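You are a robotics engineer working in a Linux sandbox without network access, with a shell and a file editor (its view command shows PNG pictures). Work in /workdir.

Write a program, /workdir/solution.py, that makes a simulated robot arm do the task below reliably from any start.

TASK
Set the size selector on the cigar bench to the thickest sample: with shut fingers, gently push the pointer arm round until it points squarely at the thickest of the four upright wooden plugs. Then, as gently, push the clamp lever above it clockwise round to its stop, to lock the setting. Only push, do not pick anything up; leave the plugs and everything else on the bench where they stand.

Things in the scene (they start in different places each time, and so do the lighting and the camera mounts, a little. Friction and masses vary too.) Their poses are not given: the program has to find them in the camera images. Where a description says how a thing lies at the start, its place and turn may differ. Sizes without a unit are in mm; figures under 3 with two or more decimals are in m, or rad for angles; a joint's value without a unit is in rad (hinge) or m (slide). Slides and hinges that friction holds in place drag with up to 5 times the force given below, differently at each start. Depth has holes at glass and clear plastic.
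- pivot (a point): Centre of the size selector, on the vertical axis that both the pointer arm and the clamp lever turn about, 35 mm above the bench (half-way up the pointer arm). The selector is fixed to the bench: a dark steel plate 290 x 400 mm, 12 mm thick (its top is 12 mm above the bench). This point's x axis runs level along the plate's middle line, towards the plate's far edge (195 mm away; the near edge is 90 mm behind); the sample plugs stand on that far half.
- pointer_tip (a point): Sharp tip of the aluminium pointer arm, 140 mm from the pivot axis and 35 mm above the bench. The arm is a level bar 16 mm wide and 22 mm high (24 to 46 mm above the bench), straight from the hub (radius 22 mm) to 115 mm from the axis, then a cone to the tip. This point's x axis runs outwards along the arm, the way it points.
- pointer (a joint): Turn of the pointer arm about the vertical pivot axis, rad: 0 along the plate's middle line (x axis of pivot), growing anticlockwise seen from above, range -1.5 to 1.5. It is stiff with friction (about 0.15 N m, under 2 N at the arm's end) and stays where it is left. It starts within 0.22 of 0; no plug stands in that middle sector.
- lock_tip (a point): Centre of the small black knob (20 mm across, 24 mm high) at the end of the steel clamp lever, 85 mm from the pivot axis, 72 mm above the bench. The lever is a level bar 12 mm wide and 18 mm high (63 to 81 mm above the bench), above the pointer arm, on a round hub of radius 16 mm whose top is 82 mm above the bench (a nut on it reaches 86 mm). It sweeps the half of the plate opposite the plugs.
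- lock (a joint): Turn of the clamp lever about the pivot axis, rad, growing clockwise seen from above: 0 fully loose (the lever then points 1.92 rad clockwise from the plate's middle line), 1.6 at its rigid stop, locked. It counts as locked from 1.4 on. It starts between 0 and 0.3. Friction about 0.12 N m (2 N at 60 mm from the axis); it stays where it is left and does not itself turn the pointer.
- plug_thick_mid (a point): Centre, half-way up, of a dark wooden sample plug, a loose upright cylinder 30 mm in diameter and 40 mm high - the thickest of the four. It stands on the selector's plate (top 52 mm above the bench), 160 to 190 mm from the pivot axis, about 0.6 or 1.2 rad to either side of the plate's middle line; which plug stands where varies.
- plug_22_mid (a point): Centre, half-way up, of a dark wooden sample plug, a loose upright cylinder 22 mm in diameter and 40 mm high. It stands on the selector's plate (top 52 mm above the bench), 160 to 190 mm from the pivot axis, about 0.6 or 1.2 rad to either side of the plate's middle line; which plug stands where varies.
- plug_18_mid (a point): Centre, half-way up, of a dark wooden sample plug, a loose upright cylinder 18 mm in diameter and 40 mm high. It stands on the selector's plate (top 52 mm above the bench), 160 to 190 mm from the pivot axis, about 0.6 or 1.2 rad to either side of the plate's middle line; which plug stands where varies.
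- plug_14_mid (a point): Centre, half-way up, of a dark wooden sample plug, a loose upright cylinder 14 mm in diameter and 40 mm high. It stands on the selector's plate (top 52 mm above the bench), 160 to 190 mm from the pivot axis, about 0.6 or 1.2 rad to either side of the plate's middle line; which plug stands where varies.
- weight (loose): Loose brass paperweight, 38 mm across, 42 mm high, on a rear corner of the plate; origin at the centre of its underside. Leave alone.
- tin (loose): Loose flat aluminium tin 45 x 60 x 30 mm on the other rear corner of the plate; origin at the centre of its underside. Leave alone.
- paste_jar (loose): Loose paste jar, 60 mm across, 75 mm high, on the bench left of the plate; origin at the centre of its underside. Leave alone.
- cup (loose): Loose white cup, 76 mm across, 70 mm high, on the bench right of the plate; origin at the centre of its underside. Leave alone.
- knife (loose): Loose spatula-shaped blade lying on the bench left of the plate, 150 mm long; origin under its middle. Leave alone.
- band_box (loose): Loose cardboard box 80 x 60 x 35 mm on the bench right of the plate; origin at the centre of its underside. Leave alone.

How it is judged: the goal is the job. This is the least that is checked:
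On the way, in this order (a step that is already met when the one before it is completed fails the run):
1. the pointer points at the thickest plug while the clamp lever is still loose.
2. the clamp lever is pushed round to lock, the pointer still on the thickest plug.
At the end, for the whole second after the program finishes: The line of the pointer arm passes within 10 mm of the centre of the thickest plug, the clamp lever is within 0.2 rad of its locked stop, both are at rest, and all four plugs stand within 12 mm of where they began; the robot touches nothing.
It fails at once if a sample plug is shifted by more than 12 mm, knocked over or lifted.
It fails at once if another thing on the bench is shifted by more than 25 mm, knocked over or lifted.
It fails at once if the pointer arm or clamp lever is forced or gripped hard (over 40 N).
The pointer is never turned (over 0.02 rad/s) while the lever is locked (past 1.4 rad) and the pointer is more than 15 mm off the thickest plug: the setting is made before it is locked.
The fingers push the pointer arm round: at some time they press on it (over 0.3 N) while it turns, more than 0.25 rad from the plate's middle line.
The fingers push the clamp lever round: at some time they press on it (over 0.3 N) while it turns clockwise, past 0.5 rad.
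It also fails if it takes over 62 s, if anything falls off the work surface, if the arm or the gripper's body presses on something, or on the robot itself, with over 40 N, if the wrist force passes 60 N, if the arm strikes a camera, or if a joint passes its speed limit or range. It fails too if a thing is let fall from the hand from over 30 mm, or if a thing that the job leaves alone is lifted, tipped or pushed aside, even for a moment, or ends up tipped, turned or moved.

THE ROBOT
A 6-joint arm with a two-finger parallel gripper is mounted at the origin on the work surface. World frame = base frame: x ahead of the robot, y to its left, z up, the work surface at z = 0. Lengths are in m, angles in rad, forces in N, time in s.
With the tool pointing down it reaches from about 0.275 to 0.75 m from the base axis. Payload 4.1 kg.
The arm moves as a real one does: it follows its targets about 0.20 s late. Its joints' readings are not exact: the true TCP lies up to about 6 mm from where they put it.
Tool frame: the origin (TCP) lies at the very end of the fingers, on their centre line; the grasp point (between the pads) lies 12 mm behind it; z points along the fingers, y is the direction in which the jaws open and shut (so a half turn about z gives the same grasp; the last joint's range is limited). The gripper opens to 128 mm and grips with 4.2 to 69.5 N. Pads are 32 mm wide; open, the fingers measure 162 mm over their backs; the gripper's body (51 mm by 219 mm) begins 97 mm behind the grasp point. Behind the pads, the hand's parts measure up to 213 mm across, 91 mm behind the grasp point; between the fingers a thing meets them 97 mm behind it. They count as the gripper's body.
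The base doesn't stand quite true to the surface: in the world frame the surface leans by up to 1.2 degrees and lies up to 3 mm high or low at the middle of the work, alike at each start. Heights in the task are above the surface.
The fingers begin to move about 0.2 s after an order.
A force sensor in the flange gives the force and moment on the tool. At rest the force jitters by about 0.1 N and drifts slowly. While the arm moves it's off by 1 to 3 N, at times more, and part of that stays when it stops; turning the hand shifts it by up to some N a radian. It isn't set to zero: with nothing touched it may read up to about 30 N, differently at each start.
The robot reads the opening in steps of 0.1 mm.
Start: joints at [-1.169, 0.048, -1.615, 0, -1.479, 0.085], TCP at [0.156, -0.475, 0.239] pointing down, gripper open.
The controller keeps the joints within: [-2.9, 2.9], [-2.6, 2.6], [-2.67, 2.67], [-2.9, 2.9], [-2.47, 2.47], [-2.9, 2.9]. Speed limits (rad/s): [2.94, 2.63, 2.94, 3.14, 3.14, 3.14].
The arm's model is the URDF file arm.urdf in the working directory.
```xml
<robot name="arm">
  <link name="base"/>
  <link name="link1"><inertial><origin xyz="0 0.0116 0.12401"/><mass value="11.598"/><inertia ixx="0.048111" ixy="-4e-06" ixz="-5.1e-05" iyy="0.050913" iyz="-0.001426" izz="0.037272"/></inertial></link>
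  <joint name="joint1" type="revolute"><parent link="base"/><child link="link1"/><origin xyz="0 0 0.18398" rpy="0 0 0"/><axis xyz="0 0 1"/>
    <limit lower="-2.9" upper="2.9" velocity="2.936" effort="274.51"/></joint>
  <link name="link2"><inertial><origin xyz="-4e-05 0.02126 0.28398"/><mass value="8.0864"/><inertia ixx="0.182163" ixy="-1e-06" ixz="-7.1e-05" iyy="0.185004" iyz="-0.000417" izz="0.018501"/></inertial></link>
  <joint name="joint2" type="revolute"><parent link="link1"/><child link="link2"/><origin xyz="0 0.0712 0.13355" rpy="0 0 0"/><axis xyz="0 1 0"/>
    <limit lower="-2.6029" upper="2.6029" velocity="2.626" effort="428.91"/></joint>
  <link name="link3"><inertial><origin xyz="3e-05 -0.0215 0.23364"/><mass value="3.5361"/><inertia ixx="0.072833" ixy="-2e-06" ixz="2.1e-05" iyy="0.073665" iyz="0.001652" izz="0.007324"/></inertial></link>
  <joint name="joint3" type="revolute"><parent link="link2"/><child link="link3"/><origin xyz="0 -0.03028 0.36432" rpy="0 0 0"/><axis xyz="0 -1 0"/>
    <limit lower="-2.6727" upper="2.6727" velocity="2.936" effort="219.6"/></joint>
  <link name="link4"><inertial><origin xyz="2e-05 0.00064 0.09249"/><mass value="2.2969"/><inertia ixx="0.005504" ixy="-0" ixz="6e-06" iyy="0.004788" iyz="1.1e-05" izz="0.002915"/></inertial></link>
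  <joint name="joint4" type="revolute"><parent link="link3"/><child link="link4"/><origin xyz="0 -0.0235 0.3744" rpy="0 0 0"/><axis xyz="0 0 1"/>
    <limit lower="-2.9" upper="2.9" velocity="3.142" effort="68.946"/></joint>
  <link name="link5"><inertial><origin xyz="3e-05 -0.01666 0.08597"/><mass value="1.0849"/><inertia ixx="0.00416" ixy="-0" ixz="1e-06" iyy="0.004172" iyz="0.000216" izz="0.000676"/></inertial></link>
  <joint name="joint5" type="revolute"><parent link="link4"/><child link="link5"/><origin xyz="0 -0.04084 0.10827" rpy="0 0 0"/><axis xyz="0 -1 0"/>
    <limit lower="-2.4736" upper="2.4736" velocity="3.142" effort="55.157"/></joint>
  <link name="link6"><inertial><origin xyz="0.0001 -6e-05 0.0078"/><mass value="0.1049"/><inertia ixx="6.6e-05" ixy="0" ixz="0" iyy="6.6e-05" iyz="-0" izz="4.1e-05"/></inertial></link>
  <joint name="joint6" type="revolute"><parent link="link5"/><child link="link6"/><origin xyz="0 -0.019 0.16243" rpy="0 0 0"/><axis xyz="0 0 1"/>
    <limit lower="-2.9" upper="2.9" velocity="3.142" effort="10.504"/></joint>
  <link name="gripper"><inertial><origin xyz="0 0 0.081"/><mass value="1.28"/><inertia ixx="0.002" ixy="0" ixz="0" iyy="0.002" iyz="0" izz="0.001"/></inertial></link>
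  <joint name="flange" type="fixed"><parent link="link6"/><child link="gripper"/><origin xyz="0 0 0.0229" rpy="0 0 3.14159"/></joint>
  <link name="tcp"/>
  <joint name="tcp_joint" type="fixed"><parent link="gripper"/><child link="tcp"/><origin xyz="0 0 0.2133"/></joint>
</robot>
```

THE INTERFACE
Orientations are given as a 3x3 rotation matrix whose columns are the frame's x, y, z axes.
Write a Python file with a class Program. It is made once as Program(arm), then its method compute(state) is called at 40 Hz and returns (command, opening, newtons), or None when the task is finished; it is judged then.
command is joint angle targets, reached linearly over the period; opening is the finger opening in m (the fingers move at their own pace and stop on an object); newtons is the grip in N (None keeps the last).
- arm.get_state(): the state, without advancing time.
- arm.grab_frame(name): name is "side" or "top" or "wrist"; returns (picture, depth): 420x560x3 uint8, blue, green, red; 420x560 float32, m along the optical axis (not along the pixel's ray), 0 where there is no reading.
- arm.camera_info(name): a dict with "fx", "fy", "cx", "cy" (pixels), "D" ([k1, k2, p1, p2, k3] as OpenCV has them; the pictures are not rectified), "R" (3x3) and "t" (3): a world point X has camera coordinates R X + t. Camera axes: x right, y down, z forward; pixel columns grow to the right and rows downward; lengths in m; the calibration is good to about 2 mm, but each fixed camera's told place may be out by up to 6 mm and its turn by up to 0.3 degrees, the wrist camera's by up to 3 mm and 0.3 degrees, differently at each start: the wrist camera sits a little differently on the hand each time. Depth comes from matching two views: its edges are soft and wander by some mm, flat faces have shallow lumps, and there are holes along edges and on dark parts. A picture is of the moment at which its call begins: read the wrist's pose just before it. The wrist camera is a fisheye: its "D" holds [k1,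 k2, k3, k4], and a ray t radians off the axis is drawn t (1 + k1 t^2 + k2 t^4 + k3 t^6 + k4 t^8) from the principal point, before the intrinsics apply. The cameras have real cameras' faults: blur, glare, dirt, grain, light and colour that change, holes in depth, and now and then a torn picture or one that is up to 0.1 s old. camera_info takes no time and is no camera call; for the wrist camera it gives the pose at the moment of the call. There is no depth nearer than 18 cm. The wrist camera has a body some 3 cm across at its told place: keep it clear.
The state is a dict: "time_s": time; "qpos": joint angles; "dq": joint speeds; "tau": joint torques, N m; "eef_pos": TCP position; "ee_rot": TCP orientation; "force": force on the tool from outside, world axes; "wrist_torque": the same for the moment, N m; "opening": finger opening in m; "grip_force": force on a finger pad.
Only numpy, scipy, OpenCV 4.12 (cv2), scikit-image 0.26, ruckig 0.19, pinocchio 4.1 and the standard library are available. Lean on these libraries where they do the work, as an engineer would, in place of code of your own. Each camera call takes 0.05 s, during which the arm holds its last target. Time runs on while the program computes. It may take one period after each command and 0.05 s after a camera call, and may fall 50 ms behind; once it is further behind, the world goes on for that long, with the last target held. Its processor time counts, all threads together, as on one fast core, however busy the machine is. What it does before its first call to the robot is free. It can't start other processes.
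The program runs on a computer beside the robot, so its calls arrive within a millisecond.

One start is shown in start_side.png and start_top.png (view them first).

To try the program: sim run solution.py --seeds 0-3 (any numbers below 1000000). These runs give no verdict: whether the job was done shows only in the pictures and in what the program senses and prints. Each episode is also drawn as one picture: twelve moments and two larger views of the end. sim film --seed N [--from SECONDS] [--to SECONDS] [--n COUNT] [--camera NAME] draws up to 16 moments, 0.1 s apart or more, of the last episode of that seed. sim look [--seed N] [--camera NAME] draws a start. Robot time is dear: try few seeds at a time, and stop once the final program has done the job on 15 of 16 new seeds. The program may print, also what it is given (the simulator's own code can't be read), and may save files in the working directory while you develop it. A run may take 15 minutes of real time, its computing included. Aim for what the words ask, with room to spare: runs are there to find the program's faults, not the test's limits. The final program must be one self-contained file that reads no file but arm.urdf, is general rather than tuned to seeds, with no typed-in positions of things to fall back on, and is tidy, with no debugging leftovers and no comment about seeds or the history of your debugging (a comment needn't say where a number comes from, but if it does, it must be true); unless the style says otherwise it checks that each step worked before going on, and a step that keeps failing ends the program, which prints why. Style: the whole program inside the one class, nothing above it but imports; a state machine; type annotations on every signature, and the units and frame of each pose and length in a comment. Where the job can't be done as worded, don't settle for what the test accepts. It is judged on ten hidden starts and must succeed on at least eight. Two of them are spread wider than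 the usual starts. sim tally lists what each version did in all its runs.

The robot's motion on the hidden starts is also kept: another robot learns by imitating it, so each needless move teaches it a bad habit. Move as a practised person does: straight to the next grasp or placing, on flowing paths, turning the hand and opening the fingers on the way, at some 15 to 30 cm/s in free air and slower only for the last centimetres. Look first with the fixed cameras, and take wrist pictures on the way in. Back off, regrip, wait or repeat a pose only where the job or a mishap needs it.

View /workdir/start_side.png

View /workdir/start_top.png

```bash
cd /workdir; ls -la; sim --help; cat arm.urdf | head -50; nproc; python -V
```

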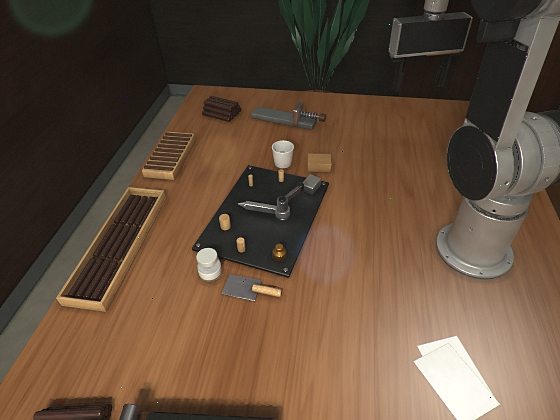

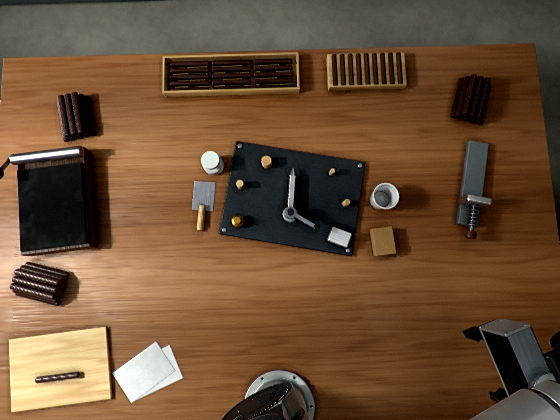

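```text
total 672
drwxr-xr-x  3 agent agent   4096 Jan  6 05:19 .
drwxr-xr-x 23 root  root    4096 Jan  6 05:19 ..
-rw-r--r--  1 agent agent   3057 Jan  1  1970 arm.urdf
drwxr-xr-x  2 agent agent   4096 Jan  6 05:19 pics
-rw-r--r--  1 agent agent 331915 Jan  1  1970 start_side.png
-rw-r--r--  1 agent agent 335600 Jan  1  1970 start_top.png
usage: sim [-h] {run,look,film,tally} ...

positional arguments:
  {run,look,film,tally}

options:
  -h, --help            show this help message and exit
<robot name="arm">
  <link name="base"/>
  <link name="link1"><inertial><origin xyz="0 0.0116 0.12401"/><mass value="11.598"/><inertia ixx="0.048111" ixy="-4e-06" ixz="-5.1e-05" iyy="0.050913" iyz="-0.001426" izz="0.037272"/></inertial></link>
  <joint name="joint1" type="revolute"><parent link="base"/><child link="link1"/><origin xyz="0 0 0.18398" rpy="0 0 0"/><axis xyz="0 0 1"/>
    <limit lower="-2.9" upper="2.9" velocity="2.936" effort="274.51"/></joint>
  <link name="link2"><inertial><origin xyz="-4e-05 0.02126 0.28398"/><mass value="8.0864"/><inertia ixx="0.182163" ixy="-1e-06" ixz="-7.1e-05" iyy="0.185004" iyz="-0.000417" izz="0.018501"/></inertial></link>
  <joint name="joint2" type="revolute"><parent link="link1"/><child link="link2"/><origin xyz="0 0.0712 0.13355" rpy="0 0 0"/><axis xyz="0 1 0"/>
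    <limit lower="-2.6029" upper="2.6029" velocity="2.626" effort="428.91"/></joint>
  <link name="link3"><inertial><origin xyz="3e-05 -0.0215 0.23364"/><mass value="3.5361"/><inertia ixx="0.072833" ixy="-2e-06" ixz="2.1e-05" iyy="0.073665" iyz="0.001652" izz="0.007324"/></inertial></link>
  <joint name="joint3" type="revolute"><parent link="link2"/><child link="link3"/><origin xyz="0 -0.03028 0.36432" rpy="0 0 0"/><axis xyz="0 -1 0"/>
    <limit lower="-2.6727" upper="2.6727" velocity="2.936" effort="219.6"/></joint>
  <link name="link4"><inertial><origin xyz="2e-05 0.00064 0.09249"/><mass value="2.2969"/><inertia ixx="0.005504" ixy="-0" ixz="6e-06" iyy="0.004788" iyz="1.1e-05" izz="0.002915"/></inertial></link>
  <joint name="joint4" type="revolute"><parent link="link3"/><child link="link4"/><origin xyz="0 -0.0235 0.3744" rpy="0 0 0"/><axis xyz="0 0 1"/>
    <limit lower="-2.9" upper="2.9" velocity="3.142" effort="68.946"/></joint>
  <link name="link5"><inertial><origin xyz="3e-05 -0.01666 0.08597"/><mass value="1.0849"/><inertia ixx="0.00416" ixy="-0" ixz="1e-06" iyy="0.004172" iyz="0.000216" izz="0.000676"/></inertial></link>
  <joint name="joint5" type="revolute"><parent link="link4"/><child link="link5"/><origin xyz="0 -0.04084 0.10827" rpy="0 0 0"/><axis xyz="0 -1 0"/>
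    <limit lower="-2.4736" upper="2.4736" velocity="3.142" effort="55.157"/></joint>
  <link name="link6"><inertial><origin xyz="0.0001 -6e-05 0.0078"/><mass value="0.1049"/><inertia ixx="6.6e-05" ixy="0" ixz="0" iyy="6.6e-05" iyz="-0" izz="4.1e-05"/></inertial></link>
  <joint name="joint6" type="revolute"><parent link="link5"/><child link="link6"/><origin xyz="0 -0.019 0.16243" rpy="0 0 0"/><axis xyz="0 0 1"/>
    <limit lower="-2.9" upper="2.9" velocity="3.142" effort="10.504"/></joint>
  <link name="gripper"><inertial><origin xyz="0 0 0.081"/><mass value="1.28"/><inertia ixx="0.002" ixy="0" ixz="0" iyy="0.002" iyz="0" izz="0.001"/></inertial></link>
  <joint name="flange" type="fixed"><parent link="link6"/><child link="gripper"/><origin xyz="0 0 0.0229" rpy="0 0 3.14159"/></joint>
  <link name="tcp"/>
  <joint name="tcp_joint" type="fixed"><parent link="gripper"/><child link="tcp"/><origin xyz="0 0 0.2133"/></joint>
</robot>4
Python 3.13.15
```

```bash
cd /workdir; for c in run look film tally; do sim $c --help; done; ls pics; python -c "
import cv2
for n in ['side','top']:
    im=cv2.imread(f'start_{n}.png'); print(im.shape)
    cv2.imwrite(f'/tmp/z_{n}.png',cv2.resize(im[120:320,170:410],None,fx=4,fy=4,interpolation=cv2.INTER_CUBIC))
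"; pip list 2>/dev/null
```

View /tmp/z_top.png

View /tmp/z_side.png

```text
usage: sim run [-h] [--seeds SEEDS] [--film] program

positional arguments:
  program

options:
  -h, --help     show this help message and exit
  --seeds SEEDS
  --film
usage: sim look [-h] [--seed SEED] [--camera CAMERA]

options:
  -h, --help       show this help message and exit
  --seed SEED
  --camera CAMERA
usage: sim film [-h] [--seed SEED] [--from START] [--to STOP] [--n N]
                [--camera CAMERA]

options:
  -h, --help       show this help message and exit
  --seed SEED
  --from START
  --to STOP
  --n N
  --camera CAMERA
usage: sim tally [-h] [program]

positional arguments:
  program

options:
  -h, --help  show this help message and exit
(420, 560, 3)
(420, 560, 3)
```

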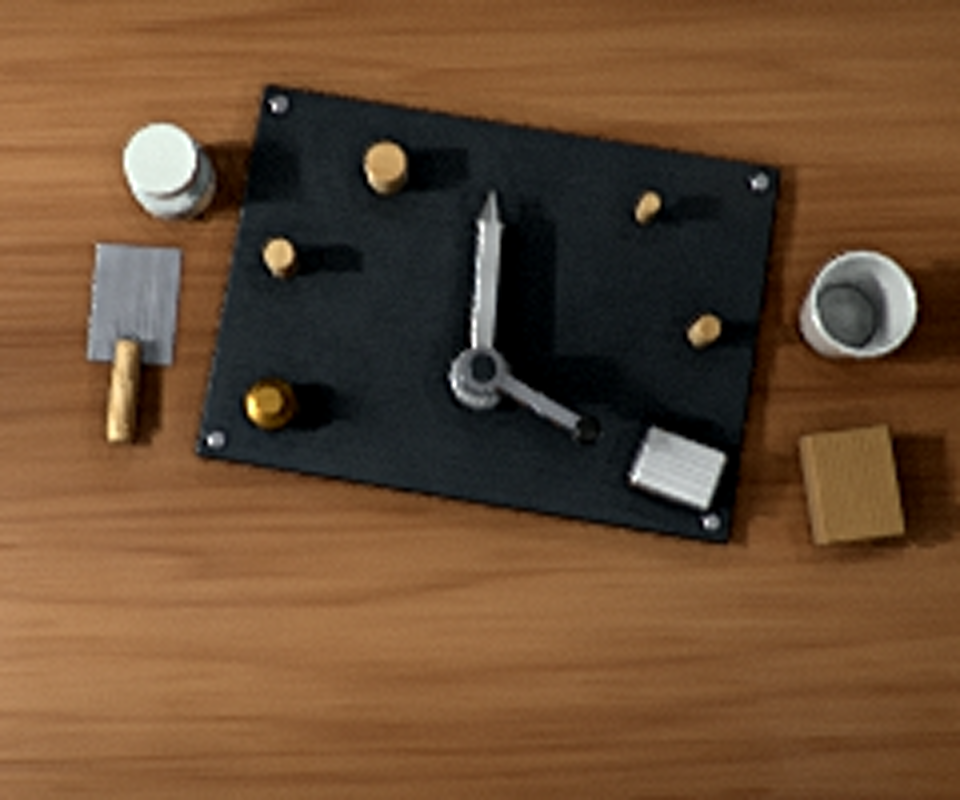

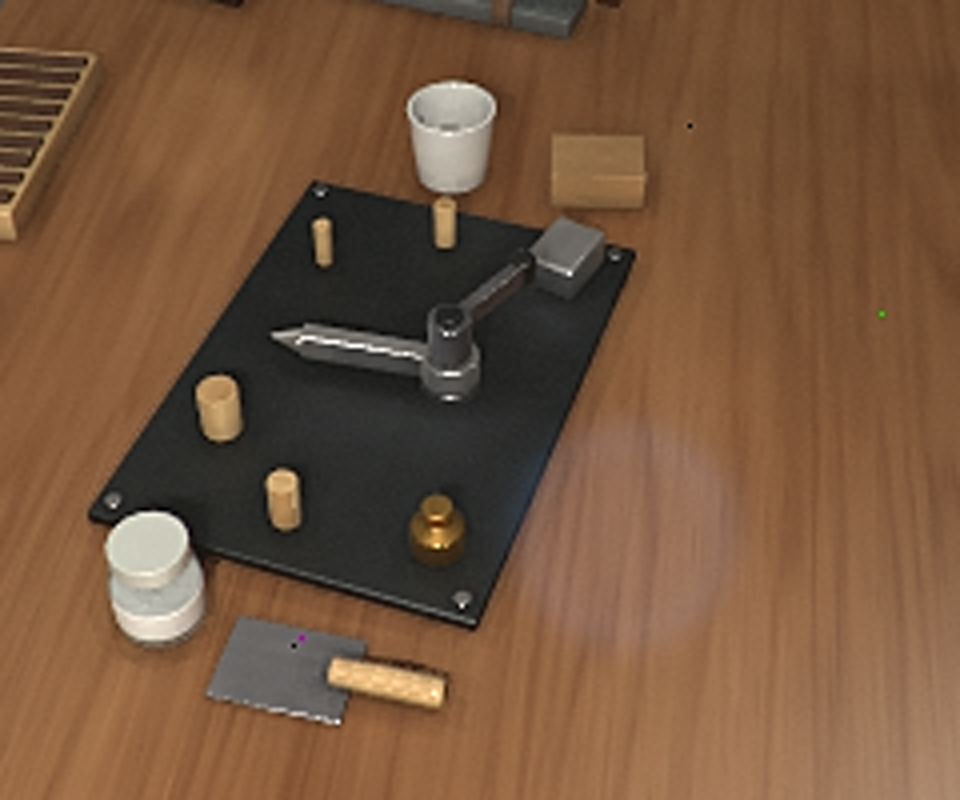

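```bash
cd /workdir; mkdir -p dev/data; cat > dev/cap.py <<'E'
import numpy as np, pickle, time, os
class Program:
    def __init__(s, arm):
        s.arm=arm
    def compute(s, st):
        d={'state':st}
        for k in range(2):
          for n in ['top','side','wrist']:
            i=s.arm.camera_info(n); im,dp=s.arm.grab_frame(n)
            d[n+str(k)]=(im,dp,i)
        n=len([f for f in os.listdir('/workdir/dev/data') if f.startswith('s')])
        pickle.dump(d,open(f'/workdir/dev/data/s{n}.pkl','wb'))
        print(n, st, {k:v[2] for k,v in d.items() if k[-1]=='0'})
        return None
E
time sim run dev/cap.py --seeds 0-0; ls dev/data pics
```

```text
seed 0: ran (1.6 s)
  peaks (forces smoothed over 0.04 s; joint_speed as a share of its limit): {'wrist_N': 0.03, 'joint_speed': 0.0}
  printed:
    0 {'time_s': 0.0, 'qpos': array([-1.16911073e+00,  4.85769302e-02, -1.61559143e+00,  8.21281417e-05,
           -1.47893257e+00,  8.48841211e-02]), 'dq': array([ 0.00114123, -0.00087833, -0.0026338 , -0.00109433, -0.00218796,
           -0.00029876]), 'tau': array([ 2.73518116e-01, -3.33029798e+01,  3.01208260e+01, -1.38883976e+00,
           -7.13472233e-02,  1.69861169e-03]), 'eef_pos': array([ 0.15555537, -0.47461678,  0.23778338]), 'ee_rot': array([[ 3.11521194e-01, -9.50239065e-01, -5.14418874e-04],
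           [-9.50238005e-01, -3.11521615e-01,  1.42019647e-03],
           [-1.50977876e-03,  4.63990659e-05, -9.99998859e-01]]), 'force': array([ 2.42206314,  4.39503712, -7.3450906 ]), 'wrist_torque': array([ 0.14485852, -0.01440766,  0.03990077]), 'grip_force': 0.0, 'opening': 0.12852} {'top0': {'fx': 405.63250000000005, 'fy': 405.63250000000005, 'cx': 279.5, 'cy': 209.5, 'D': array([-0.,  0.,  0.,  0.,  0.]), 'R': array([[ 0.01093224, -0.99985762,  0.01285384],
           [-0.98552141, -0.01294882, -0.16905585],
           [ 0.16919822, -0.01081958, -0.98552265]]), 't': array([-0.02661287,  0.5613484 ,  1.13213152])}, 'side0': {'fx': 404.09250000000003, 'fy': 404.09250000000003, 'cx': 279.5, 'cy': 209.5, 'D': array([-0.,  0.,  0.,  0.,  0.]), 'R': array([[-9.75534752e-01, -2.19845158e-01,  2.32393295e-04],
           [-1.53541213e-01,  6.80562165e-01, -7.16421828e-01],
           [ 1.57343712e-01, -6.98930072e-01, -6.97667335e-01]]), 't': array([0.54186453, 0.15002448, 1.10708335])}, 'wrist0': {'fx': 151.34583333333333, 'fy': 151.34583333333333, 'cx': 279.5, 'cy': 209.5, 'D': array([ 0.1158, -0.0274,  0.    ,  0.    ]), 'R': array([[-9.50415718e-01, -3.10981234e-01,  7.96795318e-04],
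           [-3.01109348e-01,  9.20879861e-01,  2.47615513e-01],
           [-7.77375307e-02,  2.35097753e-01, -9.68858051e-01]]), 't': array([0.01189972, 0.45146582, 0.56068916])}}
1 run
dev/data:
s0.pkl

pics:

real	0m7.460s
user	0m0.032s
sys	0m0.017s
```

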